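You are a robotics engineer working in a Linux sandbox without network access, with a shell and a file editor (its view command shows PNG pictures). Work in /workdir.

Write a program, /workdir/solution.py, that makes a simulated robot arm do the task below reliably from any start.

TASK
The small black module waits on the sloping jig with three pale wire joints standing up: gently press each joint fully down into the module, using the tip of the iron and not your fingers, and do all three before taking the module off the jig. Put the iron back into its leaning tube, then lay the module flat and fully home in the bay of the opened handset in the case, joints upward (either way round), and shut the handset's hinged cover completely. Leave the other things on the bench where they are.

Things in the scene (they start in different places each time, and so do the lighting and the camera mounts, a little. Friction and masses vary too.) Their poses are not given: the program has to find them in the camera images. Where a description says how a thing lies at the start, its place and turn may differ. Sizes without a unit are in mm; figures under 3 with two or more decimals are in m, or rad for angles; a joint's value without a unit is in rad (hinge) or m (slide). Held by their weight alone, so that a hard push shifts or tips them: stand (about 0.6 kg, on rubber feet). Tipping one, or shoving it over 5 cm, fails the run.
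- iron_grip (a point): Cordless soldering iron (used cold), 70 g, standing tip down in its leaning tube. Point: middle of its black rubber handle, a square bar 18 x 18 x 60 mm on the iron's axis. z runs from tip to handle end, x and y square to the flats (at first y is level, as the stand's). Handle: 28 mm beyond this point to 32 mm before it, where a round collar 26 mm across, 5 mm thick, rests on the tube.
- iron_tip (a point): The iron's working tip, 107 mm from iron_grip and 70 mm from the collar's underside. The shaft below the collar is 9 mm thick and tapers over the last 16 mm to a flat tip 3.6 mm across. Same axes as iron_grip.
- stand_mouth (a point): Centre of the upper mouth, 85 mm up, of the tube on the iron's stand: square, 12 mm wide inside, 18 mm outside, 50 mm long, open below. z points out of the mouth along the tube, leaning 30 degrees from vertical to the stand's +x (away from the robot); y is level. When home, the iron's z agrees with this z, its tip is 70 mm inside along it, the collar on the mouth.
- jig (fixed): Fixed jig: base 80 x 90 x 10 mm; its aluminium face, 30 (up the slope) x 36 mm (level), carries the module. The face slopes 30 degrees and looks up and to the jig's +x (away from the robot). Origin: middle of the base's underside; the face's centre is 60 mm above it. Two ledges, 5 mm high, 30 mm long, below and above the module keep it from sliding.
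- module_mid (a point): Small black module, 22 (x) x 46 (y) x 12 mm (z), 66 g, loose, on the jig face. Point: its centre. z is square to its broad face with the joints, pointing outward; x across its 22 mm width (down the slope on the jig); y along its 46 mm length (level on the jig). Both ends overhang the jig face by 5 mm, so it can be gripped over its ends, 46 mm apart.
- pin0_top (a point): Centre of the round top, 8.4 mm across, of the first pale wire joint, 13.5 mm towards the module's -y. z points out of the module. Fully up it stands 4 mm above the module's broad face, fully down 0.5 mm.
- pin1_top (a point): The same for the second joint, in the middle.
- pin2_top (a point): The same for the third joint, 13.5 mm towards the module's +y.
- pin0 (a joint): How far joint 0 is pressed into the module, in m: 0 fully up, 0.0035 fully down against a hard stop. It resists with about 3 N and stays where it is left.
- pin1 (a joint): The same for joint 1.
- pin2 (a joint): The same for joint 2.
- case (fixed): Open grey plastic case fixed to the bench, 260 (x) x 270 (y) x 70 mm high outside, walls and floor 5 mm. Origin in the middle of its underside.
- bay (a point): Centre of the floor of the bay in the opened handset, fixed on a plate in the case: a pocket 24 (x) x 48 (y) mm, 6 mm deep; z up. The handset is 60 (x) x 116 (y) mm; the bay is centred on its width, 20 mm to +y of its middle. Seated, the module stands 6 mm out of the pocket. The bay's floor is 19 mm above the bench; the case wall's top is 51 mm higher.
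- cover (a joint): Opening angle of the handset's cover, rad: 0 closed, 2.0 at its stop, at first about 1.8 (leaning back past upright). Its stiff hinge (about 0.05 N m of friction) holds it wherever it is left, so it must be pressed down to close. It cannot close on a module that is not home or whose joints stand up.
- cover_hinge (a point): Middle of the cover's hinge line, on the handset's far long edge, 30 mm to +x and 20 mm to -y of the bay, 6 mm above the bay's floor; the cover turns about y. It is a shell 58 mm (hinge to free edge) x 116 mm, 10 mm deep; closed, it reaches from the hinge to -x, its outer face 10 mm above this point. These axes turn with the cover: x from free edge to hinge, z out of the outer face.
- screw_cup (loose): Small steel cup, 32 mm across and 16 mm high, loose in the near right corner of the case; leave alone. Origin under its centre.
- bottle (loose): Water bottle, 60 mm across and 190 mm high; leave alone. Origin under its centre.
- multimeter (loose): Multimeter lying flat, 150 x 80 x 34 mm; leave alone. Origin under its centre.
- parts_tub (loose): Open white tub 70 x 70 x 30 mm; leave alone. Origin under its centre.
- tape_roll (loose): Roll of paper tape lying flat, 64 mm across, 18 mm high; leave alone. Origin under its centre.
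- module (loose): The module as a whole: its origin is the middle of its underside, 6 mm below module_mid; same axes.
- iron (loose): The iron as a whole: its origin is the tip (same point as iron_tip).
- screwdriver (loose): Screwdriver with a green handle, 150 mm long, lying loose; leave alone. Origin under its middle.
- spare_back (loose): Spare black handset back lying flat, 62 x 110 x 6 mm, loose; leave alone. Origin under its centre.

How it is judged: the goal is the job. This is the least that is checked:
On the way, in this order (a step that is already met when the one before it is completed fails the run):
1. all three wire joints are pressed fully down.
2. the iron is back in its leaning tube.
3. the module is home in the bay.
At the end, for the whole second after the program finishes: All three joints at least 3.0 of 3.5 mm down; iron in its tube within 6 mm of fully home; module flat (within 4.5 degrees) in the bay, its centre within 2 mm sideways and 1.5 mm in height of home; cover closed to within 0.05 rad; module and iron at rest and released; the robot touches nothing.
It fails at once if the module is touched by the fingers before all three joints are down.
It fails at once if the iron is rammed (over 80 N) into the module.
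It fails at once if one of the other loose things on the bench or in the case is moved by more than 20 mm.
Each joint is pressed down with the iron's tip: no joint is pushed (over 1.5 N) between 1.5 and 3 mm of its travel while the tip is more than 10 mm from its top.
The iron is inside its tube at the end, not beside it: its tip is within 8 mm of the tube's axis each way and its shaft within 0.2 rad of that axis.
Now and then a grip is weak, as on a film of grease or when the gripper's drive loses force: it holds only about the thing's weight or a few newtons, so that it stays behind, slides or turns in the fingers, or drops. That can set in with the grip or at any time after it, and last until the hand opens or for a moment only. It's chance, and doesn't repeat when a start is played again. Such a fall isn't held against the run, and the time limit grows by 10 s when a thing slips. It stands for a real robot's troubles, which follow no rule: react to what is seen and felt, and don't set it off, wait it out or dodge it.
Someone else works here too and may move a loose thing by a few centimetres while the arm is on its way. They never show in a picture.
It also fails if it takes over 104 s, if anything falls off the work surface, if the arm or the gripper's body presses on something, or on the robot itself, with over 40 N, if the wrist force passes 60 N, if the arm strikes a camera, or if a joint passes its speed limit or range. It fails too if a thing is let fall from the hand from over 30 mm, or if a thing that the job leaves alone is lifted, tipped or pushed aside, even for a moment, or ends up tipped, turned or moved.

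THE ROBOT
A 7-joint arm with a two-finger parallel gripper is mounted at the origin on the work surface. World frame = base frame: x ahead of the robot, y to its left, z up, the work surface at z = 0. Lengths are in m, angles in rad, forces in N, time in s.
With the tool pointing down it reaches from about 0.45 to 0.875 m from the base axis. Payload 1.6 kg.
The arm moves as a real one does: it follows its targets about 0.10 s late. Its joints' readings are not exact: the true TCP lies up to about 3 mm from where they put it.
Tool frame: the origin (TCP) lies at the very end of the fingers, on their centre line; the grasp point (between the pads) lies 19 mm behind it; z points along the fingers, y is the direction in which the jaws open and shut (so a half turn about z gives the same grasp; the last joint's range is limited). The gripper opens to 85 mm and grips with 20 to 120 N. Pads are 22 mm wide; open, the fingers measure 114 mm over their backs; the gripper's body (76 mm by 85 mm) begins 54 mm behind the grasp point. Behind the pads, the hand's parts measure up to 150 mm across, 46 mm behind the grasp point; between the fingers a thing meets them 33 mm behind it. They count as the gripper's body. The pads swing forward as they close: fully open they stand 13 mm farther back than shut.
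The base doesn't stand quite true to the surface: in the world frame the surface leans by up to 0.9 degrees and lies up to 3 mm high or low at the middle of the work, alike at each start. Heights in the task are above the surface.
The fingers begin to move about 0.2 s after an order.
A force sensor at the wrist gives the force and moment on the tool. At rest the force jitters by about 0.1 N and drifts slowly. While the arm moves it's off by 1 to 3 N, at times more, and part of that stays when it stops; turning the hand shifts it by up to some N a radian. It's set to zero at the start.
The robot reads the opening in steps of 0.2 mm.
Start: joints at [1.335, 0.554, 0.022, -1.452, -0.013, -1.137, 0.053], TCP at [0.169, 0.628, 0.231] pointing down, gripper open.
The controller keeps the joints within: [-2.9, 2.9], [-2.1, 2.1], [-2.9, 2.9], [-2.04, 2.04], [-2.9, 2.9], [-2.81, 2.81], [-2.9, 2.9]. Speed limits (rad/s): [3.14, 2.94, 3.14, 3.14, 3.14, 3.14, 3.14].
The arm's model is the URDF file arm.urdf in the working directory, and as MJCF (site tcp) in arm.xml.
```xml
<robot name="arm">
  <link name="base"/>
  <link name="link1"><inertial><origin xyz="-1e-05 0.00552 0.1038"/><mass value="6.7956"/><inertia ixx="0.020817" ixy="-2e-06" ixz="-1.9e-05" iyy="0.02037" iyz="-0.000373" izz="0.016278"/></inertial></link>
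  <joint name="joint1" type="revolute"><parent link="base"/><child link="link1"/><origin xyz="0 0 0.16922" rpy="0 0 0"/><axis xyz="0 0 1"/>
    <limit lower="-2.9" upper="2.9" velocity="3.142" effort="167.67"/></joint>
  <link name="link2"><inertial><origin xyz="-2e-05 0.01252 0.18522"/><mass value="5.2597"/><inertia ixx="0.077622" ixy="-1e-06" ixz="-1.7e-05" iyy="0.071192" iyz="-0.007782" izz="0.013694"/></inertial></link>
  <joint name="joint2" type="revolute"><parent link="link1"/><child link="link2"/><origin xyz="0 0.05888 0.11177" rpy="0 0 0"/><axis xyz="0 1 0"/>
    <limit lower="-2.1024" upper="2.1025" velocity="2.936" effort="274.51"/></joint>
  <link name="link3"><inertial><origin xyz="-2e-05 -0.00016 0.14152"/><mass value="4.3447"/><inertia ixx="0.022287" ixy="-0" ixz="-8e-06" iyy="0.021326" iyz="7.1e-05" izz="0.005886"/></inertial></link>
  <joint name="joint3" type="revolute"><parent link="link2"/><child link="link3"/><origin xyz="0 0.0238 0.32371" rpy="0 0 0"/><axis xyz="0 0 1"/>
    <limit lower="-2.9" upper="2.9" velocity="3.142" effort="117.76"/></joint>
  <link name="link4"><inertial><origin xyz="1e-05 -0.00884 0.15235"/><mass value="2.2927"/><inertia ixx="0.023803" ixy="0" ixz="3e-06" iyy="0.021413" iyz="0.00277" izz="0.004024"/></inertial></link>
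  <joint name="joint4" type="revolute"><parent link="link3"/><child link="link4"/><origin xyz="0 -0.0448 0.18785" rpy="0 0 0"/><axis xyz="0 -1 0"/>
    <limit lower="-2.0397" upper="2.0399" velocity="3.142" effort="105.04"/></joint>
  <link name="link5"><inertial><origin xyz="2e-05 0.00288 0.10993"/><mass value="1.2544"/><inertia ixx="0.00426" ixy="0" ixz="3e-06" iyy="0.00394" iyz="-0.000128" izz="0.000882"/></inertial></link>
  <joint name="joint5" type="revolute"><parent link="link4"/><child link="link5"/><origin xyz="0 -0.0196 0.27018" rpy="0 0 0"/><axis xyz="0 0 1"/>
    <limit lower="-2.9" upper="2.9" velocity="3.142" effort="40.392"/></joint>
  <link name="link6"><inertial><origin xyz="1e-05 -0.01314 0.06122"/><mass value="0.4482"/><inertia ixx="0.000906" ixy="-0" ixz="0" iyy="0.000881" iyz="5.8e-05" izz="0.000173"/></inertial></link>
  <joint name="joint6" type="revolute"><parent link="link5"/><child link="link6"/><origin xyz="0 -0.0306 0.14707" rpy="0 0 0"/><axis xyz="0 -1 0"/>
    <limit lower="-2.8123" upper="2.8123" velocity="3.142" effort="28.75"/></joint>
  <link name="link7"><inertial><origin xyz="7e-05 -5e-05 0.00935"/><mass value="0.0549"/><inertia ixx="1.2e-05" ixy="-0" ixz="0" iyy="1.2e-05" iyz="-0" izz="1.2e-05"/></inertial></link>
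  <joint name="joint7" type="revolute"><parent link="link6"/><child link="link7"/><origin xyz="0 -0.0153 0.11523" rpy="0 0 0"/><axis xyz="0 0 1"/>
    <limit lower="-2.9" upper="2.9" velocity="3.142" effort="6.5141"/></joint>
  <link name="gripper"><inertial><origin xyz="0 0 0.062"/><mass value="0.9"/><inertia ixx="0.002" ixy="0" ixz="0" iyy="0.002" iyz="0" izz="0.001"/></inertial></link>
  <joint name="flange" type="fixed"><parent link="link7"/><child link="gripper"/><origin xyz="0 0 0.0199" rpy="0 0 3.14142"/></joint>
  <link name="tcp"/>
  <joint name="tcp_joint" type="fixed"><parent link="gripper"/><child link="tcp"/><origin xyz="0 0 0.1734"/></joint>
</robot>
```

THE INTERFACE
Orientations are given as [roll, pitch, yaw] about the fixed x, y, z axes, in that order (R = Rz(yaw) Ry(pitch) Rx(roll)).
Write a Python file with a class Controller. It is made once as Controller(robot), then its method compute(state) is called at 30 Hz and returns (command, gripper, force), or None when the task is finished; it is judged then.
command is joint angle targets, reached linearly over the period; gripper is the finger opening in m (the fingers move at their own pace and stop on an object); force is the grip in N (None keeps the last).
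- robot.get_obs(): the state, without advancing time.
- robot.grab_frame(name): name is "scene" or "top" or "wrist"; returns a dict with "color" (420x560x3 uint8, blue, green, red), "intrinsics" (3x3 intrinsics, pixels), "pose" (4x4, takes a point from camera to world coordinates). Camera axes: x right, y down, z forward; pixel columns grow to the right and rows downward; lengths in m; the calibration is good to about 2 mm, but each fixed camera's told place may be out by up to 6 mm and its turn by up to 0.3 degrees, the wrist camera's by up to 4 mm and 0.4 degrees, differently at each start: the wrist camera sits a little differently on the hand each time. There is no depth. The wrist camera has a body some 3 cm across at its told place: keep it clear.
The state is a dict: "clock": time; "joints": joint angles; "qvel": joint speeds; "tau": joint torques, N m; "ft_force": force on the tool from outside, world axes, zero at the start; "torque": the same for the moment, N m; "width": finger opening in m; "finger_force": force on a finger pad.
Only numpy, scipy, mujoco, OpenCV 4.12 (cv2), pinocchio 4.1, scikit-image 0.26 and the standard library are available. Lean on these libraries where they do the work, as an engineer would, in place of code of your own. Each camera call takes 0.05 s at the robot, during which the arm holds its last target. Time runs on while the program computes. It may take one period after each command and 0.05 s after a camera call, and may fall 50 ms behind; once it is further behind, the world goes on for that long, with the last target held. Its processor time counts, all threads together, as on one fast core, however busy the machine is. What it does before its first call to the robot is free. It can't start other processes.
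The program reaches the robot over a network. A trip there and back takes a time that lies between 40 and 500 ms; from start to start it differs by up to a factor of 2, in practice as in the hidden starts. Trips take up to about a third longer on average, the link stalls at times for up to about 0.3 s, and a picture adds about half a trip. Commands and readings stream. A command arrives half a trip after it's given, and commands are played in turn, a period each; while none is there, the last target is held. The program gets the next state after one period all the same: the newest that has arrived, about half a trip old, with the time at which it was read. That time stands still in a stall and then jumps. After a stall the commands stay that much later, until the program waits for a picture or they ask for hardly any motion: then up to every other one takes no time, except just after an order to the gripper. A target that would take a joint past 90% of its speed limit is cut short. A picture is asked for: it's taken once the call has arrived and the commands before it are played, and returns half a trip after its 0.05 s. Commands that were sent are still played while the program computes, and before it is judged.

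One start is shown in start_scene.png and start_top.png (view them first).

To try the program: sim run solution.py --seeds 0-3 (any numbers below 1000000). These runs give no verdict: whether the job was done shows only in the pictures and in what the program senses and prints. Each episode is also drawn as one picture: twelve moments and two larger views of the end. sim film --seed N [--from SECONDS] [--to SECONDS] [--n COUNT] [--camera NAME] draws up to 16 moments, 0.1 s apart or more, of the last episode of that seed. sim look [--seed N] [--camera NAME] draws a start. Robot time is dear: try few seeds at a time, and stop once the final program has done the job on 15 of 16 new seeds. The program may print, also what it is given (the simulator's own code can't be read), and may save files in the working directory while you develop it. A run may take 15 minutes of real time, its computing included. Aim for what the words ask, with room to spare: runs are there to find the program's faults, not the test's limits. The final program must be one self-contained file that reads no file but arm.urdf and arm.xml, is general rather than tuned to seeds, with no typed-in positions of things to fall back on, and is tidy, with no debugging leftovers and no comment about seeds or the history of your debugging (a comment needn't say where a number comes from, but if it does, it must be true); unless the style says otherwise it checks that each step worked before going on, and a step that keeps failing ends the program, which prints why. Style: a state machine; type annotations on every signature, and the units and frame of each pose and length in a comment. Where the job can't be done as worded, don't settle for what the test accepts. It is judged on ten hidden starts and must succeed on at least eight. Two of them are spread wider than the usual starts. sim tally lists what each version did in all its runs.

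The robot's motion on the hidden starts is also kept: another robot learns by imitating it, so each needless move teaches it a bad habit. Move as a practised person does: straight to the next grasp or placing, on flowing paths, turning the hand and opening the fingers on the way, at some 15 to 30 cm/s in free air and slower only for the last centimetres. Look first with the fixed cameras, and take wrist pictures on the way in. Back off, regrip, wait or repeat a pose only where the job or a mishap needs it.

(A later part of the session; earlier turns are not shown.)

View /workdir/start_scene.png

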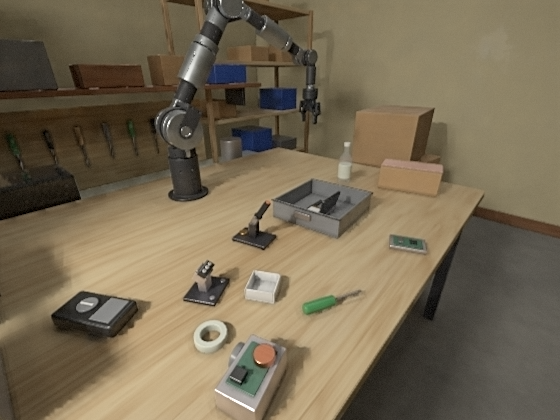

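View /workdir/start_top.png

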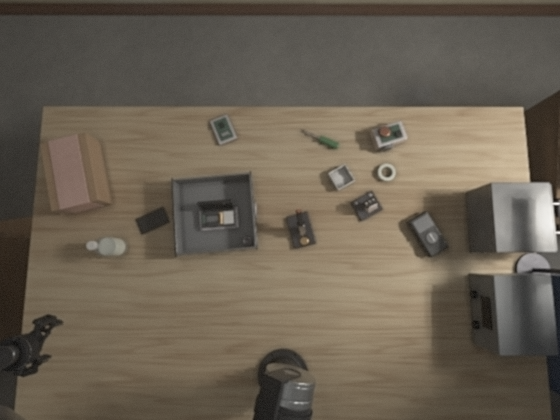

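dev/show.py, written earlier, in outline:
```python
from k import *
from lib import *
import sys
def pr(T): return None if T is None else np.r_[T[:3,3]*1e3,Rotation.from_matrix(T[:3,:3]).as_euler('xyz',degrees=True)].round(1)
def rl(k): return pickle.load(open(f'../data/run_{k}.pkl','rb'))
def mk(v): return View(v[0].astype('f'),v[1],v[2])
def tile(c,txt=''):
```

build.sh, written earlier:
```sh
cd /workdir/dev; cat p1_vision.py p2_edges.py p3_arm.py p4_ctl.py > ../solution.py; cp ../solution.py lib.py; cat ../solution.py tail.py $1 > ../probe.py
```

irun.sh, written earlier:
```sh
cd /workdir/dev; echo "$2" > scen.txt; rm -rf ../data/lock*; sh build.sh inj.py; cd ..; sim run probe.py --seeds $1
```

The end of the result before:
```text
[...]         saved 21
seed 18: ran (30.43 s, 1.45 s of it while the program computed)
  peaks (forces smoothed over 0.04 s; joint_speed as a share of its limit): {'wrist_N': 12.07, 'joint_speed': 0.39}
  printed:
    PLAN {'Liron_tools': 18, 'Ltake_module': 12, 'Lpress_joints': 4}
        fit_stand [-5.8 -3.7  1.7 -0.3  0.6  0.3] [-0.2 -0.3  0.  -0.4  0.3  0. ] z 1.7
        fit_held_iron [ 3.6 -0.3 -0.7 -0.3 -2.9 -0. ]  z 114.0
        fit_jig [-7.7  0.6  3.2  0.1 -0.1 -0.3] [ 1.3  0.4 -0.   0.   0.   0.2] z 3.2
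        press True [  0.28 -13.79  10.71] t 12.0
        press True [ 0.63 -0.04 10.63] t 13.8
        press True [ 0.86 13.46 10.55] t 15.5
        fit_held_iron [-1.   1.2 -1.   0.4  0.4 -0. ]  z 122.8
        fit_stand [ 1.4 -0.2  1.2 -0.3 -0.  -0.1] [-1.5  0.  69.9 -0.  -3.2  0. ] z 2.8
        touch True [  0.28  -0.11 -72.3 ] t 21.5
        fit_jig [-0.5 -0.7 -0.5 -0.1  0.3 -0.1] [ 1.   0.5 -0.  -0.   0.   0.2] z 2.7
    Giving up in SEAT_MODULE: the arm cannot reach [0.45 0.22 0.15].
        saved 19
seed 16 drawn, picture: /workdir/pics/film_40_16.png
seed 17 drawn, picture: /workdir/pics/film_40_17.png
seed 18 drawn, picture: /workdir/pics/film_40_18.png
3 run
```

```bash
cd /workdir/dev; export OMP_NUM_THREADS=1 OPENBLAS_NUM_THREADS=1; cat > peaks.py <<'E'
from show import *
for k in sys.argv[1:]:
    P={}
    for w,st,c in rl(k)[0]: w=w.split('/')[0];P[w]=max(P.get(w,(0,0)),(round(float(np.linalg.norm(st['ft_force']))),round(st['clock'],1)))
    print(k,P)
E
python peaks.py 19 20 21; python -c "
from show import *
c=[c for c in rl(20)[2] if c[0]=='fit_stand'][1];v=mk(c[1]);print(pr(c[2]),pr(find_plate(v,c[2],(120,80,11),.075)))
h=v.hues();h.image=cv2.cvtColor(np.clip((h.image@[-.5,.5,1]-150)*2,0,255).astype('u1'),8)
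ims=[tile(c),over(h,[],(250,160),112,2)];ims[1]=cv2.resize(ims[1],(450,450))
ims+=[tile(c) for c in rl(19)[2] if c[0]=='fit_held_iron']+[tile(c) for c in rl(21)[2] if c[0] in('fit_held_iron','fit_stand')][:4]
cv2.imwrite('../pics/a.png',grid(ims,4));trace_(21,'press_joints/move',3)"|head -24
```

View /workdir/pics/a.png

```text
19 {'take_iron': (12, 7.1), 'press_joints': (12, 7.5), 'stow_iron': (11, 15.7), 'take_module': (3, 23.1), 'seat_module': (17, 25.7)}
20 {'take_iron': (3, 26.6), 'press_joints': (10, 14.0), 'stow_iron': (12, 15.7), 'take_module': (4, 28.0), 'seat_module': (19, 41.4), 'check_module': (3, 46.2), 'close_cover': (17, 49.8)}
21 {'take_iron': (13, 7.7), 'press_joints': (9, 25.8), 'stow_iron': (10, 32.7), 'take_module': (7, 36.3), 'seat_module': (38, 40.6), 'fetch_module': (4, 50.2), 'check_module': (1, 54.3), 'close_cover': (17, 57.8)}
[ 441.  -213.5    6.    -0.5    0.5   -3.6] [ 445.2 -212.9    8.6   -0.4    0.5   -4.3]
move/step_to 7.80 [ 0.  -0.  -0.1] [ 0.   0.4 -1.1] [-0.1  0.7  2.3] 17.0 73
move/step_to 7.90 [-0.  -0.  -1.4] [ 0.   0.4 -1.2] [-0.1  0.3 -1.8] 17.0 71
move/step_to 7.99 [-0.  -0.  -6.2] [ 0.   0.4 -1. ] [0.2 0.5 0.2] 17.9 14
move/step_to 8.10 [ -0.   -0.  -15.4] [ 0.   0.4 -1. ] [ 0.2  0.5 -0.6] 18.0 6
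move/step_to 8.20 [ -0.   -0.  -28.1] [-0.6  0.3 -2. ] [0.3 0.7 4.6] 18.0 3
move/step_to 8.29 [  0.  -0. -42.] [-0.9  0.4 -7.2] [-0.   0.4  4.3] 18.0 3
move/step_to 8.39 [  0.  -0. -56.] [ -0.7   1.  -17.2] [1.1 0.4 6. ] 17.9 6
move/step_to 8.50 [ -0.  -0. -70.] [ -0.5   1.4 -31. ] [0.2 0.1 5.4] 17.9 6
move/step_to 8.60 [ -0.2  -0.7 -83.5] [ -0.4   1.5 -44.9] [1.1 1.  4.5] 16.5 68
move/step_to 8.70 [ -1.6  -5.4 -94.5] [ -0.3   1.5 -58.9] [ 1.1 -0.6  5. ] 16.5 68
move/step_to 8.80 [  -5.1  -17.9 -100.6] [ -0.3   1.5 -72.8] [ 0.5 -0.   5.2] 16.5 68
move/step_to 8.90 [ -11.   -38.5 -101.4] [ -0.3   0.3 -85.3] [-0.2  0.7  4.1] 16.5 68
move/step_to 8.97 [-18.4 -64.  -99. ] [ -0.6  -3.3 -91.5] [1.3 4.4 4.6] 16.5 68
move/step_to 9.10 [-26.  -90.8 -96. ] [ -4.8 -19.2 -97.4] [0.8 5.4 3.4] 16.5 68
move/step_to 9.20 [ -33.5 -116.7  -92.9] [-11.5 -40.9 -98.9] [0.3 2.9 4.3] 16.5 68
move/step_to 9.29 [ -39.7 -138.4  -90.4] [-18.6 -65.3 -98.4] [1.6 1.9 3.7] 16.5 68
move/step_to 9.40 [ -43.7 -152.3  -88.8] [-27.3 -94.9 -96.6] [-0.1  1.8  3.3] 16.5 68
move/step_to 9.50 [ -45.3 -158.2  -88.1] [ -35.4 -120.8  -94. ] [0.3 0.2 4.4] 16.5 68
move/step_to 9.60 [ -45.7 -159.3  -88. ] [ -41.9 -141.5  -92.2] [-0.6  0.8  4.2] 16.5 69
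move/step_to 19.57 [ 1.9 -8.2 -2.8] [ 2.  -8.3 -3.1] [-0.2  0.1  0.7] 17.0 68
move/step_to 19.67 [ 1.9 -8.3 -3.6] [ 1.9 -8.3 -3.2] [0.3 0.2 3. ] 17.0 68
move/step_to 19.76 [ 1.9 -8.4 -7. ] [ 1.9 -8.3 -3.2] [0.4 0.3 3.1] 17.0 68
move/step_to 19.87 [  1.9  -8.7 -14.7] [ 1.9 -8.3 -3.2] [0.4 0.2 3.2] 17.0 68
```

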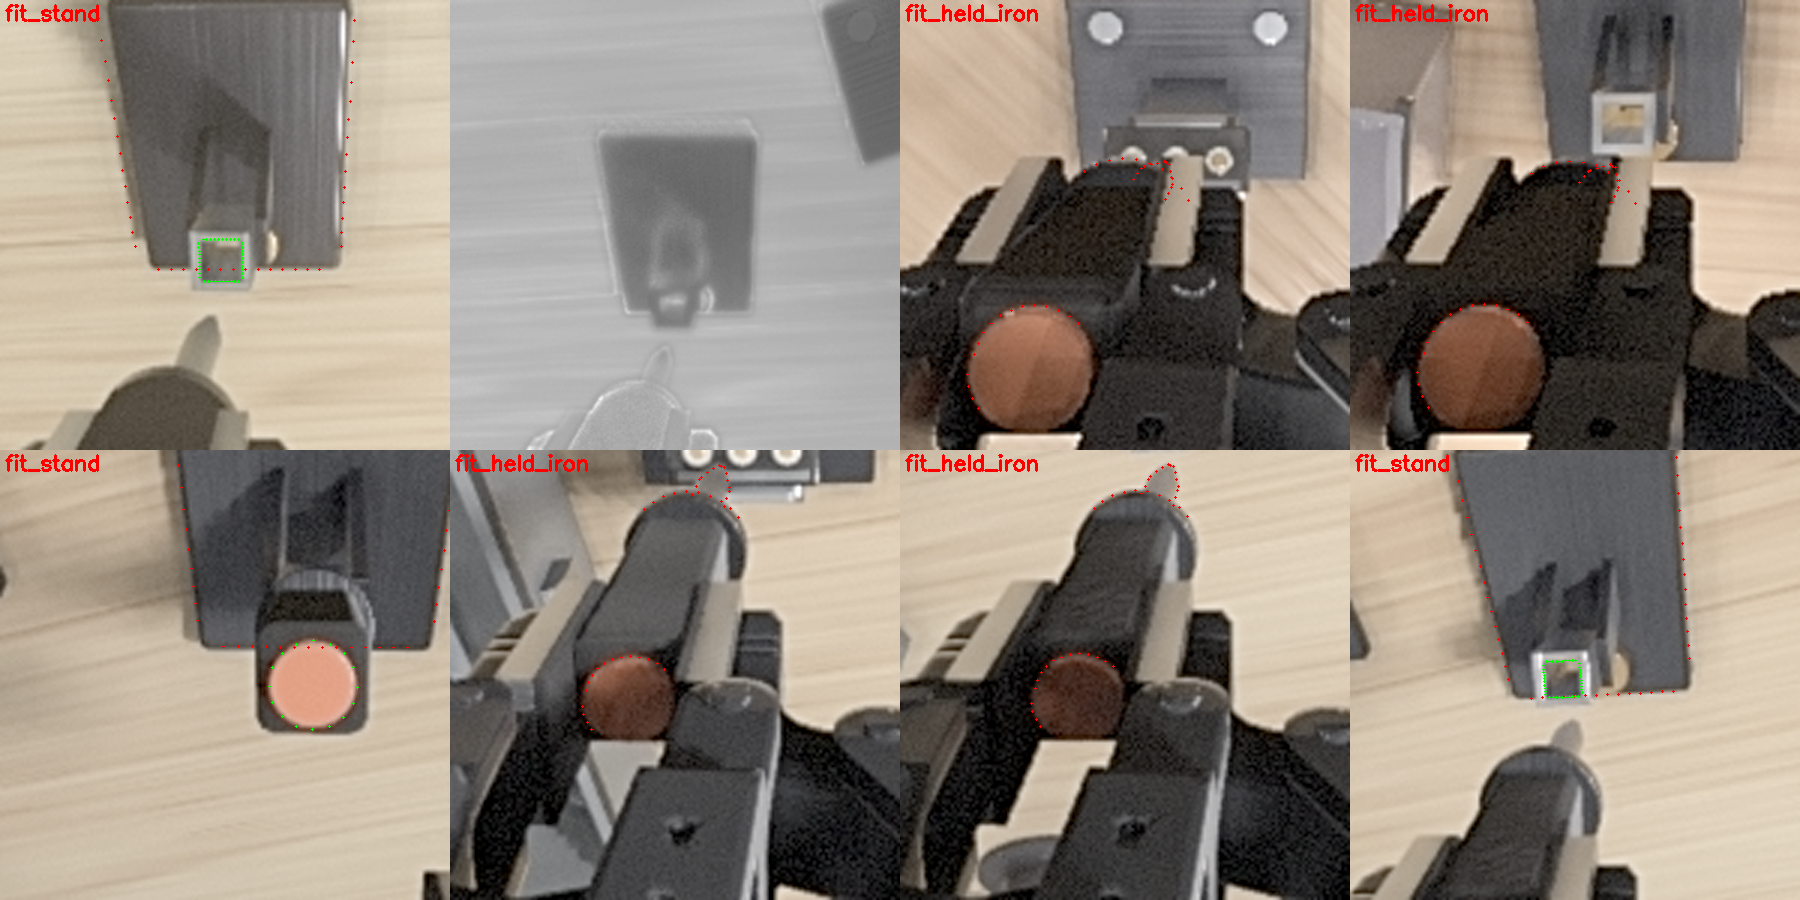

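```bash
cd /workdir/dev && wc -l p*.py && cat p1_vision.py
```

```bash
cd /workdir/dev && cat p2_edges.py
```

```bash
cd /workdir/dev && cat p3_arm.py; cat ed.py; cat build.sh; cat tail.py; cat inj.py; cat irun.sh
```

```bash
cd /workdir/dev && head -c 28000 p4_ctl.py
```

```bash
cd /workdir/dev && tail -c +28001 p4_ctl.py
```

```text
  266 p1_vision.py
  364 p2_edges.py
  124 p3_arm.py
  584 p4_ctl.py
    5 peaks.py
    7 pics.py
   16 probe0.py
   21 probe1.py
 1387 total
"""Press a module's three joints with the iron, seat the module in the handset, shut the cover.

Units are m, rad, s and N, except that shapes are written in mm where a comment says so.
A pose is a 4x4 matrix from a thing's own frame to the world (= base) frame, unless its
comment names another parent frame. Colours are (blue, green, red).
"""
from collections import Counter, deque
from contextlib import suppress
from dataclasses import dataclass, replace
from enum import Enum, auto
from operator import itemgetter
from pathlib import Path
from typing import Any, Callable, Generator, Iterable, Optional, Sequence

import cv2
import mujoco
import numpy as np
from pinocchio import exp3, log3
from pinocchio.rpy import rpyToMatrix
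from scipy.ndimage import convolve1d
from scipy.optimize import least_squares
from scipy.spatial.transform import Rotation, Slerp

Array = np.ndarray
Vector = Sequence[float] | Array
Command = tuple[Array, float, float]  # joint targets (rad), finger opening (m), grip force (N)
Solid = tuple[Array, Vector]  # corners of a convex part (m, its thing's frame) and its colour

cv2.setNumThreads(1)

MM = 1e-3
PERIOD = 1 / 30  # s
SLOPE = np.radians(30)  # lean of the tube and of the jig's face, about their y axes


# ---------------------------------------------------------------- poses

def pose(x: float = 0, y: float = 0, z: float = 0,
         roll: float = 0, pitch: float = 0, yaw: float = 0) -> Array:
    """Pose from a position (m) and fixed-axis angles (rad) in its parent frame."""
    result = np.eye(4)
    result[:3, 3] = x, y, z
    if roll or pitch or yaw:
        result[:3, :3] = rpyToMatrix(float(roll), float(pitch), float(yaw))
    return result


def carry(frame: Array, points: Array) -> Array:
    """Points (m) given in `frame`, expressed in that frame's parent."""
    return points @ frame[:3, :3].T + frame[:3, 3]


def shifted(frame: Array, offset: Vector) -> Array:
    """`frame` moved by `offset` (m, parent frame)."""
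    return pose(*offset) @ frame


def heading(frame: Array) -> float:
    """Direction (rad) of a pose's x axis, seen from above."""
    return float(np.arctan2(frame[1, 0], frame[0, 0]))


FACING = pose(roll=np.pi)  # the tool in the frame of a thing it points at, jaws along y
MOUTH = pose(0.015, 0, 0.085, pitch=SLOPE)  # tube mouth, stand frame (origin under its base)
FACE = pose(0, 0, 0.060, pitch=SLOPE)  # centre of the sloping face, jig frame
HINGE = pose(0.030, -0.020, 0.006)  # middle of the cover's hinge, bay frame
BAY_HEIGHT = 0.019  # m, bay floor above the bench
COLLAR = 0.070  # m, iron frame z of the collar's underside
HANDLE = 0.097  # m, iron frame z of the grasp point: the pads end just behind the collar
CAP = 0.137  # m, iron frame z of the orange cap on the handle's end
IRON_HOME = MOUTH @ pose(0.0015, pitch=0.055) @ pose(z=-COLLAR)  # stand frame; it sags a little
# The iron on its collar and handle end, in a level frame under its handle with x to the tip.
IRON_LYING = pose(z=0.011, pitch=-np.pi / 2 - 0.065) @ pose(z=-HANDLE)
HANDLE_WIDTH = 0.018  # m
MODULE_LENGTH = 0.046  # m
MODULE_HEIGHT = 0.012  # m
PIN_Y = (-0.0135, 0.0, 0.0135)  # m, module frame
PIN_UP = 0.016  # m, module frame z of a joint's top when it stands up
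PIN_DOWN = 0.0125  # m, the same when it is pressed home


# ---------------------------------------------------------------- pictures

@dataclass
class View:
    """One picture with its calibration."""
    image: Array  # float32
    intrinsics: Array  # pixels
    camera: Array  # pose of the camera

    def project(self, points: Array) -> Array:
        """Pixels (column, row) of world points (m)."""
        rays = (points - self.camera[:3, 3]) @ (self.camera[:3, :3] @ self.intrinsics.T)
        return rays[..., :2] / rays[..., 2:]

    def at_height(self, pixel: Vector, height: float) -> Array:
        """World point (m) seen at `pixel`, given its world z (m)."""
        ray = self.camera[:3, :3] @ np.linalg.solve(self.intrinsics, [*pixel, 1.0])
        return self.camera[:3, 3] + ray * (height - self.camera[2, 3]) / ray[2]

    def sample(self, pixels: Array) -> Array:
        """Colours at a 2-D array of pixels."""
        return cv2.remap(self.image, pixels.astype(np.float32), None, cv2.INTER_CUBIC,
                         borderMode=cv2.BORDER_REPLICATE)

    def hues(self) -> "View":
        """The same picture with its brightness evened out, so that shadows fade."""
        level = cv2.transform(self.image, np.full((3, 3), 1 / 3)) + 6
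        return replace(self, image=200 * self.image / level)

    def eye(self, frame: Array) -> Array:
        """The camera's position (m) in `frame`."""
        return carry(np.linalg.inv(frame), self.camera[:3, 3])


# ---------------------------------------------------------------- rough search by sketches

def box(xs: Vector, ys: Vector, zs: Vector) -> Array:
    """Corners (m) of a box given by its extents (mm)."""
    return np.array([(x, y, z) for x in xs for y in ys for z in zs]) * MM


def cylinder(x: float, y: float, zs: Vector, radius: float) -> Array:
    """Rim points (m) of an upright cylinder given in mm."""
    return np.array([(x + radius * np.cos(a), y + radius * np.sin(a), z)
                     for z in zs for a in np.arange(12) * np.pi / 6]) * MM


@dataclass
class Sketch:
    """A thing as flat-coloured solids, listed from back to front."""
    solids: list[Solid]
    background: Vector
    height: float = 0.0  # m, world z of its origin
    room: Vector = (-0.6, 0.0, 0.6)  # rad; turns that its patch has room for, to score them alike


WOOD, BLACK, GREY, WHITE = (120, 155, 185), (50, 50, 52), (100, 102, 106), (205, 208, 212)
BRASS, ORANGE = (70, 150, 195), (80, 125, 215)
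IRON_SOLIDS = [(cylinder(0, 0, (8, 70), 4.5), GREY), (cylinder(0, 0, (70, 75), 13), BLACK),
               (box((-9, 9), (-9, 9), (75, 135)), BLACK), (cylinder(0, 0, (135, 137), 7), ORANGE)]
MODULE_SOLIDS = [(box((-11, 11), (-23, 23), (0, 12)), BLACK)] + [
    (cylinder(0, y / MM, (14,), 4.2), WHITE) for y in PIN_Y]
STAND_SKETCH = Sketch(
    [(box((-60, 60), (-40, 40), (3, 11)), BLACK), (cylinder(-40, 0, (19,), 14), BRASS),
     (box((-10, 14), (-14, 14), (11, 60)), BLACK),
     (carry(MOUTH, box((-9, 9), (-9, 9), (-50, 0))), GREY)]
    + [(carry(IRON_HOME, corners), colour) for corners, colour in IRON_SOLIDS[1:]], WOOD)
JIG_SKETCH = Sketch(
    [(box((-40, 40), (-45, 45), (0, 10)), BLACK)]
    + [(cylinder(28, y, (13,), 6), (160, 160, 160)) for y in (-30, 30)]
    + [(box((-14, 10), (-16, 16), (10, 58)), (105, 115, 125))]
    + [(carry(FACE, corners), colour) for corners, colour in MODULE_SOLIDS], WOOD)
CASE_SKETCH = Sketch([(box((-130, 130), (-135, 135), (0, 70)), GREY)], WOOD)
HANDSET_SKETCH = Sketch(
    [(box((-30, 30), (-78, 38), (-6, 6)), BLACK), (box((-12, 12), (-24, 24), (6,)), GREY),
     (box((-22, 22), (-35, -27), (6,)), BRASS), (box((-22, 22), (-74, -38), (6,)), WHITE),
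     (carry(HINGE @ pose(pitch=1.8), box((-58, 0), (-58, 58), (0, 10))), (25, 25, 25))],
    GREY, BAY_HEIGHT)
FALLEN_IRON_SKETCH = Sketch([(carry(IRON_LYING, corners), colour)
                             for corners, colour in IRON_SOLIDS], WOOD, room=())
FALLEN_MODULE_SKETCH = Sketch(MODULE_SOLIDS[1:], BLACK, 0.012, ())
WORK_AREA = box((250, 900), (-600, 550), (0,))  # world; the part of the bench within reach
TONES = np.array([[0.33, 0.33, 0.33], [-1.2, 0.0, 1.2]])  # colour to brightness and warmth


def draw(view: View, sketch: Sketch, frame: Array) -> tuple[Array, Array]:
    """The sketch as `view` would show it at pose `frame`, and that patch's top left pixel."""
    fine, margin = 4, 2  # oversampling; pixels
    shapes = [view.project(carry(frame, corners)) for corners, _ in sketch.solids]
    room = np.vstack(shapes + [
        view.project(carry(pose(*frame[:3, 3], yaw=yaw), sketch.solids[0][0]))
        for yaw in sketch.room])
    corner = np.floor(room.min(0)).astype(int) - margin
    size = np.ceil(room.max(0)).astype(int) + margin + 1 - corner
    canvas = np.full((size[1] * fine, size[0] * fine, 3), sketch.background, np.uint8)
    for shape, (_, colour) in zip(shapes, sketch.solids):
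        hull = cv2.convexHull(((shape - corner + 0.5) * fine).astype(np.int32))
        cv2.fillConvexPoly(canvas, hull, colour)
    patch = cv2.resize(canvas, tuple(size), interpolation=cv2.INTER_AREA).astype(np.float32)
    return cv2.GaussianBlur(patch, (0, 0), 0.7), corner


def likeness(view: View, patch: Array, low: Array, high: Array) -> tuple[Array, Array]:
    """Correlation of `patch` with the picture between two pixels, and the map's first pixel."""
    low, high = np.maximum(low, 0).astype(int), np.maximum(high, 0).astype(int)
    window = view.image[low[1]:high[1], low[0]:high[0]]
    if np.any(np.less(window.shape, patch.shape)):
        return np.zeros((1, 1), np.float32), low
    return cv2.matchTemplate(cv2.transform(window, TONES), cv2.transform(patch, TONES),
                             cv2.TM_CCOEFF_NORMED), low


def match_near(view: View, sketch: Sketch, frame: Array, reach: int) -> tuple[float, Array]:
    """Best correlation within `reach` pixels of pose `frame`, and the pose that gives it."""
    patch, corner = draw(view, sketch, frame)
    scores, low = likeness(view, patch, corner - reach, corner + patch.shape[1::-1] + reach)
    _, score, _, peak = cv2.minMaxLoc(scores)
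    place = view.at_height(view.project(frame[:3, 3]) + low + peak - corner, frame[2, 3])
    return score, shifted(frame, place - frame[:3, 3])


def candidates(top: View, sketch: Sketch, count: int) -> list[Array]:
    """World points (m) in the work area that look most like the sketch's first solid."""
    area = top.project(WORK_AREA)
    middle = WORK_AREA.mean(0)
    best = np.zeros(top.image.shape[:2], np.float32)
    for yaw in np.radians(np.arange(-36, 37, 12)):
        patch, corner = draw(top, Sketch(sketch.solids[:1], WOOD), pose(*middle, yaw=yaw))
        scores, low = likeness(top, patch, area.min(0), area.max(0))
        column, row = np.round(low + top.project(middle) - corner).astype(int)
        part = best[row:row + scores.shape[0], column:column + scores.shape[1]]
        np.maximum(part, scores, out=part)
    places = []
    for _ in range(count):
        peak = cv2.minMaxLoc(best)[3]
        places.append(top.at_height(peak, 0.0))
        cv2.circle(best, peak, 12, 0.0, -1)
    return places


def locate(views: Sequence[View], sketch: Sketch, places: Iterable[Array],
           reach: int = 7) -> tuple[float, Array]:
    """Score and pose of the sketch's best match near any of `places` (m, world).

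    The first view gives the position; the others vote on which place and turn is right.
    """
    def trial(place: Array, yaw: float) -> tuple[float, Array]:
        score, frame = match_near(views[0], sketch, pose(*place[:2], sketch.height, yaw=yaw), reach)
        votes = [match_near(view, sketch, frame, reach)[0] for view in views[1:]]
        return float(np.mean([score, *votes])), frame

    _, rough = max((trial(place, yaw) for place in places
                    for yaw in np.radians(np.arange(-45, 46, 15))), key=itemgetter(0))
    return max((trial(rough[:3, 3], heading(rough) + turn)
                for turn in np.radians(np.arange(-10, 11, 2))), key=itemgetter(0))


def survey(top: View, scene: View) -> Optional[tuple[Array, Array, Array]]:
    """Rough poses of the stand, the jig and the bay."""
    case = candidates(top, CASE_SKETCH, 1)
    bay = locate([top], HANDSET_SKETCH, case, 20)
    stands, jigs = ([locate([top, scene], sketch, [place]) for place in candidates(top, sketch, 6)
                     if np.linalg.norm(place - case[0]) > 0.15]
                    for sketch in (STAND_SKETCH, JIG_SKETCH))
    layouts = [(stand, jig, bay) for stand in stands for jig in jigs
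               if np.linalg.norm(stand[1][:3, 3] - jig[1][:3, 3]) > 0.07
               and min(stand[0], jig[0], bay[0]) > 0.5]
    if not layouts:
        return None
    return tuple(frame for _, frame in max(layouts, key=lambda found: found[0][0] + found[1][0]))


def sightings(view: View, sketch: Sketch, around: Array) -> list[Array]:
    """Likeliest level poses, at any turn, of a thing that fell near a world point (m)."""
    lens = np.array([[200.0, 0, 150], [0, 200.0, 150], [0, 0, 1]])
    found = []
    for yaw in np.radians(np.arange(0, 360, 8)):
        upright = pose(*view.camera[:3, 3], yaw=yaw) @ FACING
        warp = lens @ upright[:3, :3].T @ view.camera[:3, :3] @ np.linalg.inv(view.intrinsics)
        plan = View(cv2.warpPerspective(view.image, warp, (300, 300), borderValue=WOOD),
                    lens, upright)
        found.append(match_near(plan, sketch, pose(*around[:2], sketch.height, yaw=yaw), 110))
    return [frame for _, frame in sorted(found, key=itemgetter(0), reverse=True)[:10]]
```

```text
# ---------------------------------------------------------------- fine fit, wrist camera
# An outline is an (n, 3, 3) array. Each row holds a point on an edge (m), a point just ahead
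# of it along the edge, and the colour weights that are higher to the left of the edge.

LIGHT, DARK = (0.33, 0.33, 0.33), (-0.33, -0.33, -0.33)
NOT_WOOD, WARM = (0.5, -0.5, -1.0), (-0.5, 0.3, 1.0)
GREEN, RED = (0.0, 1.5, -0.7), (-0.4, -0.8, 1.8)


def line(start: Vector, end: Vector, weights: Vector, count: int = 10) -> Array:
    """Outline of a straight edge given in mm."""
    step = np.subtract(end, start)
    points = start + np.linspace(0.1, 0.9, count)[:, None] * step
    return np.stack([points * MM, (points + 0.01 * step) * MM, 0 * points + weights], 1)


def circle(x: float, y: float, z: float, radius: float, weights: Vector) -> Array:
    """Outline of a disc that faces +z, given in mm."""
    angles = np.arange(16) * np.pi / 8
    points, ahead = (np.c_[x + radius * np.cos(a), y + radius * np.sin(a), z + 0 * a]
                     for a in (angles, angles + 0.01))
    return np.stack([points * MM, ahead * MM, 0 * points + weights], 1)


def button(y: float, top: float, foot: float, radius: float, weights: Vector) -> Array:
    """Silhouette of a short upright cylinder (mm) seen from above and from its +x side."""
    rim = circle(0, y, top, radius, weights)
    rim[rim[:, 0, 0] > MM, :2, 2] = foot * MM
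    return rim


def rectangle(xs: Vector, ys: Vector, z: float | Array, weights: Vector, count: int = 10) -> Array:
    """Outline of a rectangle that faces +z, given in mm; z may differ from side to side."""
    corners = [(xs[0], ys[0]), (xs[1], ys[0]), (xs[1], ys[1]), (xs[0], ys[1])]
    return np.vstack([line((*corners[i], level), (*corners[(i + 1) % 4], level), weights, count)
                      for i, level in enumerate(np.broadcast_to(z, 4))])


def plate(half_x: float, half_y: float, zs: Vector, eye: Array) -> Array:
    """Silhouette of a base plate (mm) on the bench, seen from `eye` (m, the plate's frame)."""
    x, y, _ = eye / MM
    side_shows = [y < -half_y, x > half_x, y > half_y, x < -half_x]
    sides = rectangle((-half_x, half_x), (-half_y, half_y), np.where(side_shows, *zs), NOT_WOOD, 14)
    return np.vstack([sides, sides[-14:], sides[-14:]])  # little of the -x side shows: weight it


def placed(frame: Array, outline: Array) -> Array:
    """An outline given in `frame`, expressed in that frame's parent."""
    return np.concatenate([carry(frame, outline[:, :2]), outline[:, 2:]], 1)


def trace(view: View, outline: Array) -> tuple[Array, Array]:
    """Pixels of a world outline and the unit normals that point to the right of its edges."""
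    pixels = view.project(outline[:, :2])
    along = pixels[:, 1] - pixels[:, 0]
    return pixels[:, 0], along[:, ::-1] * [-1, 1] / np.linalg.norm(along, axis=1, keepdims=True)


def contrast(view: View, pixels: Array, across: Array, outline: Array) -> Array:
    """Weighted colour step over the outline's edges, for rows of trial `pixels`."""
    step = view.sample(pixels - across) - view.sample(pixels + across)
    return np.einsum("tnc,nc->tn", step, outline[:, 2])


def unhidden(view: View, outline: Array, screens: Iterable[Array]) -> Array:
    """Which points of a world outline lie behind none of the convex `screens` (m, world)."""
    mask = np.ones(view.image.shape[:2], np.uint8)
    for corners in screens:
        hull = cv2.convexHull(np.round(view.project(corners)).astype(np.int32))
        cv2.fillConvexPoly(mask, hull, 0)
        cv2.polylines(mask, [hull], True, 0, 3)
    pixels = view.project(outline[None, :, 0]).astype(np.float32)
    return cv2.remap(mask, pixels, None, cv2.INTER_NEAREST)[0] > 0


def search(view: View, outline: Array, frame: Array, reach: float, step: float,
           turns: Vector = (0.0,)) -> Array:
    """Slide `frame` in its xy plane (m) and turn it (rad) to where its outline shows best."""
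    ticks = np.arange(-round(reach / step), round(reach / step) + 1) * step
    offsets = np.stack(np.meshgrid(ticks, ticks), -1).reshape(-1, 2) @ frame[:3, :2].T
    width = max(1.0, 0.8 * step * view.intrinsics[0, 0] / np.linalg.norm(view.eye(frame)))

    def trial(turned: Array) -> tuple[float, Array]:
        edges = placed(turned, outline)
        pixels = view.project(edges[:, 0] + offsets[:, None])
        steps = contrast(view, pixels, width * trace(view, edges)[1], edges)
        scores = np.clip(steps, -20, 70).sum(1)
        return scores.max(), shifted(turned, offsets[scores.argmax()])

    return max((trial(frame @ pose(yaw=turn)) for turn in turns), key=itemgetter(0))[1]


def nearest_edges(view: View, outline: Array, reach: float) -> tuple[Array, Array, Array]:
    """Per outline point: the best edge pixel within `reach` pixels, its normal, its strength."""
    pixels, normals = trace(view, outline)
    slides = np.linspace(-reach, reach, 31)[:, None]
    steps = contrast(view, pixels + slides[..., None] * normals, 0.7 * normals, outline)
    best = (steps * np.exp(-0.3 * (slides / reach) ** 2)).argmax(0)
    return pixels + slides[best] * normals, normals, steps.max(0)


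def fit(views: Sequence[View], model: Callable[[Array], Array], spread: Vector,
        reaches: Vector = (5, 3, 1.5)) -> tuple[Array, Array]:
    """Fit the parameters of a world outline to the pictures' edges.

    `spread` is each parameter's prior deviation from zero and `reaches` the shrinking
    search distances in pixels. Returns the parameters and which points lie on an edge.
    """
    def gaps(scaled: Array) -> Array:
        points = model(scaled * spread)[:, 0]
        return ((np.vstack([view.project(points) for view in views]) - found) * normals).sum(1)

    def residuals(scaled: Array) -> Array:
        errors = gaps(scaled) * strong / (0.3 * reach)
        return np.r_[np.sign(errors) * np.sqrt(np.log1p(errors ** 2)), scaled]

    guess = np.zeros(len(spread))
    for reach in reaches:
        edges = [nearest_edges(view, model(guess * spread), reach) for view in views]
        found, normals, strength = map(np.concatenate, zip(*edges))
        strong = strength > 12
        guess = least_squares(residuals, guess, ftol=1e-3, max_nfev=10).x
    return guess * spread, strong & (np.abs(gaps(guess)) < 1.0)


def fit_pose(views: Sequence[View], outline: Array, frame: Array, spread: Vector,
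             reaches: Vector = (5, 3, 1.5)) -> tuple[float, Array]:
    """Share of a rigid outline that is seen, and its pose, fitted from near pose `frame`."""
    change, seen = fit(views, lambda p: placed(frame @ pose(*p), outline), spread, reaches)
    return float(seen.mean()), frame @ pose(*change)


def pad_outline(opening: float) -> Array:
    """Edges of the fully opened pads that the wrist camera sees; tool frame, opening in m."""
    y, z = opening / 2 / MM, -13.0
    return np.vstack([
        line((10.35, -y - 7, z - 3.3), (10.35, -y, z - 3.3), LIGHT),
        line((5, -y, z), (-5, -y, z), LIGHT),
        line((-11, -y, z - 6), (-11, -y, z - 36), LIGHT),
        line((10.35, y, z - 3.3), (10.35, y + 7, z - 3.3), LIGHT),
        line((-5, y, z), (5, y, z), LIGHT),
        line((-11, y, z - 18), (-11, y, z - 6), LIGHT)])


def pad_setback(opening: float) -> float:
    """How far (m) behind the TCP the pads end at this opening (m)."""
    return float(np.interp(opening / MM, [0, 24, 36, 46, 60, 72, 85],
                           [0, 0, 0.9, 2.3, 5.1, 8.4, 13])) * MM


def hand_screens(tool: Array, opening: float) -> list[Array]:
    """Convex parts (m, world) of the hand, at pose `tool`, that block the wrist camera."""
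    y, z = opening / 2 / MM, -pad_setback(opening) / MM
    parts = [box((-11, 11), (s * y, s * (y + 8)), (z - 38, z - 2)) for s in (-1, 1)]
    parts += [box((-20, 14), (s * (y + 2), s * (y + 22)), (z - 70, z - 22)) for s in (-1, 1)]
    return [carry(tool, corners) for corners in parts]


def fit_mount(view: View, tool: Array, opening: float) -> Optional[Array]:
    """The wrist camera's true pose in its told frame, from where it sees the open pads."""
    pads = placed(np.linalg.inv(view.camera) @ tool, pad_outline(opening))
    ahead = pose(z=0.14)  # camera frame; about the pads' distance
    start = search(view, placed(np.linalg.inv(ahead), pads), view.camera @ ahead, 0.006, 0.0008)
    start = start @ np.linalg.inv(ahead)
    seen, told = fit_pose([view], pads, start, [0.003, 0.003, 0.003, 0.001, 0.001, 0.003])
    return np.linalg.inv(told) @ view.camera if seen > 0.6 else None


ON_BENCH = (0.01, 0.01, 0.004, 0.008, 0.008, 0.1)  # prior spread of a standing thing's pose
TURNS = np.radians(np.arange(-9, 10, 3))
CAP_OUTLINE = button(0, CAP / MM, 135, 6.8, RED)  # iron frame
MOUTH_OUTLINE = np.vstack([rectangle((-6, 6), (-6, 6), 0, DARK, 4),  # mouth frame
                           line((-8.8, 9, 0), (-8.8, -9, 0), NOT_WOOD, 6)])
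STRIPE = np.vstack([line((-6.6, -20, 12.2), (-6.6, 20, 12.2), LIGHT),  # module frame
                    line((-9.5, 20, 12.2), (-9.5, -20, 12.2), LIGHT)])


def find_plate(view: View, frame: Array, size: Vector, reach: float) -> Array:
    """Pose, within `reach` (m) of `frame`, of a grey base plate (size in mm) by its hue alone."""
    x, y = size[0] / 2, size[1] / 2 - 1.8  # the wood's hue bleeds over the edges
    top, hues = rectangle((2 - x, x), (-y, y), size[2], NOT_WOOD, 12), view.hues()
    top = top[(top[:, 0, 0] > 0) | (np.abs(top[:, 0, 1]) > 0.02)]  # its post hides the rest
    frame = search(hues, top, frame, reach, 0.005, 2 * TURNS)
    return fit_pose([hues], top, frame, ON_BENCH, (9, 5, 3))[1]


def fit_fixture(view: View, frame: Array, base: Array, load: Array,
                seat: Callable[[Array], Array], play: Vector) -> Optional[tuple[Array, Array]]:
    """Poses of a fixture near pose `frame` and of the load on it, from their two outlines.

    `seat` gives the load's pose in the fixture's frame from parameters that spread by `play`.
    Several starts are tried, because a shadow's edge can pass for the plate's far edge.
    """
    def trial(start: Array) -> tuple[float, bool, tuple[Array, Array]]:
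        def poses(p: Array) -> tuple[Array, Array]:
            moved = start @ pose(*p[:6])
            return moved, moved @ seat(p[6:])

        def model(p: Array) -> Array:
            return np.vstack(list(map(placed, poses(p), (base, load))))

        change, seen = fit([view], model, [*ON_BENCH, *play], (3, 2, 1.5))
        strength = nearest_edges(view, model(change), 0.3)[2]
        good = all(part.mean() > 0.55 for part in np.split(seen, [len(base)]))
        return np.sqrt(np.maximum(strength, 0)).sum(), good, poses(change)

    if min(len(base), len(load)) < 16:
        return None
    _, good, found = max((trial(frame @ pose(x)) for x in (0, -0.003, 0.003, -0.006, 0.006)),
                         key=itemgetter(0))
    return found if good else None


def fit_stand(view: View, stand: Array, screens: list[Array],
              loaded: bool) -> Optional[tuple[Array, Array]]:
    """Poses of the stand and of the iron, if `loaded`, or else of the tube's mouth."""
    stand = find_plate(view, stand, (120, 80, 11), 0.075)
    base = plate(59.5, 39.6, (3, 11), view.eye(stand))
    tube = carry(stand @ MOUTH, box((-13, 13), (-14, 14), (-50, 67 if loaded else 0)))
    base = base[unhidden(view, placed(stand, base), [tube, *screens])]
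    if not loaded:
        return fit_fixture(view, stand, base, MOUTH_OUTLINE, lambda _: MOUTH, ())

    def leaning(angles: Array) -> Array:
        """The iron, tilted (rad) about the middle of the tube; stand frame."""
        return IRON_HOME @ pose(0, 0, 0.045, *angles) @ pose(z=-0.045)

    found = fit_fixture(view, stand, base, CAP_OUTLINE, leaning, (0.01, 0.004))
    if found is None:  # it may lean on another wall of the tube
        cap = search(view, CAP_OUTLINE, stand @ IRON_HOME, 0.01, 0.001)
        x, y, _ = carry(np.linalg.inv(stand @ IRON_HOME), cap[:3, 3]) / (CAP - 0.045)
        found = fit_fixture(view, stand, base, CAP_OUTLINE, lambda p: leaning(p + (-y, x)),
                            (0.03, 0.03))
    return found


def pin_outline(height: float) -> Array:
    """The three joints, their tops `height` (m) up the module frame, seen from its +x side."""
    lit = (height + MODULE_HEIGHT) / 2  # m; lower down, a joint's flank is in shadow
    return np.vstack([button(y / MM, height / MM, lit / MM, 4.22, LIGHT) for y in PIN_Y])


def fit_jig(view: View, jig: Array, screens: list[Array],
            pin_height: float) -> Optional[tuple[Array, Array]]:
    """Poses of the jig and of the module on it, from a rough jig pose."""
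    pins = pin_outline(pin_height)
    base = np.vstack([plate(39.6, 44.6, (1, 10), view.eye(jig)),
                      *(circle(28, y, 13, 6.3, LIGHT) for y in (-30, 30))])
    jig = find_plate(view, jig, (80, 90, 10), 0.03)
    slide = carry(np.linalg.inv(jig), search(view, pins, jig @ FACE, 0.012, 0.001)[:3, 3])[1]
    seat = FACE @ pose(0.0007, slide)  # against the lower ledge
    head = carry(jig @ seat, box((-16, 16), (-24, 24), (-30, 12)))
    base = base[unhidden(view, placed(jig, base), [head, *screens])]
    return fit_fixture(view, jig, base, pins, lambda p: seat @ pose(p[0], p[1], yaw=p[2]),
                       (0.0008, 0.002, 0.02))


def standing_pins(view: View, module: Array) -> list[float]:
    """The y (m, module frame) of each joint that the picture shows well above the module."""
    def model(p: Array) -> Array:
        tops = [circle(0, y / MM, (PIN_DOWN + rise) / MM, 4.3, LIGHT)[4:13]
                for y, rise in zip(PIN_Y, p[3:])]
        return placed(module @ pose(p[0], p[1], yaw=p[2]), np.vstack([STRIPE, *tops]))

    change, _ = fit([view], model, [0.002, 0.002, 0.02, 0.004, 0.004, 0.004], (2.5, 2, 1.5))
    return [y for y, rise in zip(PIN_Y, change[3:]) if rise > 0.0017]


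def fit_bay(view: View, bay: Array, screens: list[Array]) -> Optional[Array]:
    """Pose of the bay from the green, amber and white parts around it and its long edges."""
    eye = view.eye(bay)[0] / MM
    far, near = 6 * (eye > 12), 6 * (eye < -12)  # mm; a wall's top may hide its foot
    marks = np.vstack([rectangle((-15.1, 15.1), (26.4, 35.7), 6.5, GREEN),
                       rectangle((-22.0, 22.0), (-35.2, -26.9), 6.5, WARM),
                       rectangle((-22.4, 22.4), (-74.5, -37.6), 6.4, LIGHT),
                       line((12, -20, far), (12, 24, far), LIGHT),
                       line((-12, 24, near), (-12, -20, near), LIGHT)])
    bay = search(view, marks[::2], bay, 0.024, 0.002, TURNS)
    marks = marks[unhidden(view, placed(bay, marks), screens)]
    seen, bay = fit_pose([view], marks, bay, ON_BENCH)
    return bay if seen > 0.6 and len(marks) > 50 else None


def iron_outline(eye: Array) -> Array:
    """The iron's edges as seen from `eye` (m); both in the iron's frame."""
    along = eye[2] - CAP > 0.6 * np.hypot(eye[0], eye[1])  # seen from behind its cap
    bare, count = (34, 3) if along else (66, 8)  # mm of the shaft in sight
    shaft = np.vstack([line((0, -4.3, bare), (0, -4.3, 16), NOT_WOOD, count),
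                       line((0, -4.3, 16), (0, -1.7, 0), NOT_WOOD, 3),
                       line((1, -1, 0), (1, 1, 0), NOT_WOOD, 3),
                       line((0, 1.7, 0), (0, 4.3, 16), NOT_WOOD, 3),
                       line((0, 4.3, 16), (0, 4.3, bare), NOT_WOOD, count)])
    if along:
        arc = circle(0, 0, COLLAR / MM, 12.9, NOT_WOOD)[np.arange(-1, 4)]
        collar = np.vstack([arc, placed(pose(yaw=-np.pi / 16), arc)])
        arc = CAP_OUTLINE[np.arange(-2, 6)]  # the part that the hand leaves in sight
        handle = np.vstack([arc, placed(pose(yaw=np.pi / 16), arc)])
    else:
        collar = np.vstack([line((0, -12.9, 75), (0, -12.9, 70), NOT_WOOD, 2),
                            line((0, -12.9, 70), (8, -10, 70), NOT_WOOD, 2),
                            line((8, 10, 70), (0, 12.9, 70), NOT_WOOD, 2),
                            line((0, 12.9, 70), (0, 12.9, 75), NOT_WOOD, 2)])
        left, right = (-8 if side * eye[1] > 0.009 else 8 for side in (-1, 1))
        handle = np.vstack([line((left, -8.8, 135), (left, -8.8, 77), NOT_WOOD, 8),
                            line((right, 8.8, 77), (right, 8.8, 135), NOT_WOOD, 8)])
    facing = pose(yaw=np.arctan2(eye[1], eye[0]))
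    return np.vstack([placed(facing, np.vstack([shaft, collar])), handle])


def fit_held_iron(view: View, iron: Array) -> Optional[Array]:
    """Pose of the iron between the pads, where it may have slid or turned from pose `iron`."""
    pivot = pose(z=HANDLE, roll=np.pi / 2)  # iron frame; its xy plane is that of the pads
    back = np.linalg.inv(pivot)

    def outline(frame: Array) -> Array:
        edges = iron_outline(view.eye(frame @ back))
        heights = edges[:, 0, 2]
        shown = np.abs(heights - 0.105) > 0.028  # the pads hide the handle's sides
        for corners, _ in IRON_SOLIDS[1:3]:  # collar and handle hide what lies beyond them
            shown &= (heights >= corners[:, 2].min() - MM) | unhidden(
                view, placed(frame @ back, edges), [carry(frame @ back, corners * (0.8, 0.8, 1))])
        return placed(back, edges[shown])

    def refined(start: Array) -> tuple[float, Array]:
        return fit_pose([view], outline(start), start,
                        [0.003, 0.004, 0.0004, 0.008, 0.001, 0.04], (5, 3, 2, 1.5))

    expected = iron @ pivot
    seen, found = refined(expected)
    if seen < 0.88:
        turned = [expected @ pose(yaw=turn) for turn in np.radians(np.arange(-30, 41, 10))]
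        starts = [search(view, outline(start), start, 0.028, 0.002, TURNS / 2) for start in turned]
        starts += [search(view, outline(expected), expected @ pose(y=slide), 0.004, 0.001,
                          np.radians(np.arange(-8, 9))) for slide in (-0.016, -0.008, 0.0, 0.008)]
        best_seen, best = max(map(refined, starts), key=itemgetter(0))
        if best_seen > seen + 0.04:
            seen, found = best_seen, best
    return found @ back if seen > 0.6 else None


def fit_fallen_iron(view: View, spot: Array) -> tuple[float, Array]:
    """Share seen and pose of an iron lying near the level pose `spot` (see IRON_LYING)."""
    outline = placed(IRON_LYING, iron_outline(view.eye(spot @ IRON_LYING)))
    spot = search(view, outline, spot, 0.008, 0.002, TURNS / 1.5)
    seen, spot = fit_pose([view], outline, spot, [0.005, 0.005, 0.0002, 0.001, 0.005, 0.1])
    return seen, spot @ IRON_LYING


def fit_module(views: Sequence[View], module: Array) -> tuple[float, Array]:
    """Share seen and pose of the module, joints pressed, from a pose a few mm off."""
    pins = pin_outline(PIN_DOWN)
    module = search(views[0], pins, module, 0.006, 0.001, TURNS / 1.5)
    seen, module = fit_pose(views, pins, module, [0.003, 0.003, 0.0013, 0.005, 0.005, 0.03],
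                            (3, 2, 1.5))
    # The stripe, on either side, shows a tilt too coarsely to be heeded unless it is large.
    tilted_seen, tilted = max(
        (fit_pose(views, placed(pose(z=-PIN_DOWN, yaw=yaw), np.vstack([pins, STRIPE])),
                  module @ pose(z=PIN_DOWN), [0.002, 0.002, 0.002, 0.1, 0.2, 0.03], (2, 1.5))
         for yaw in (0, np.pi)), key=itemgetter(0))
    if tilted_seen > 0.8 and tilted[:3, 2] @ module[:3, 2] < np.cos(0.12):
        module = tilted @ pose(z=-PIN_DOWN)
    return seen, module
```

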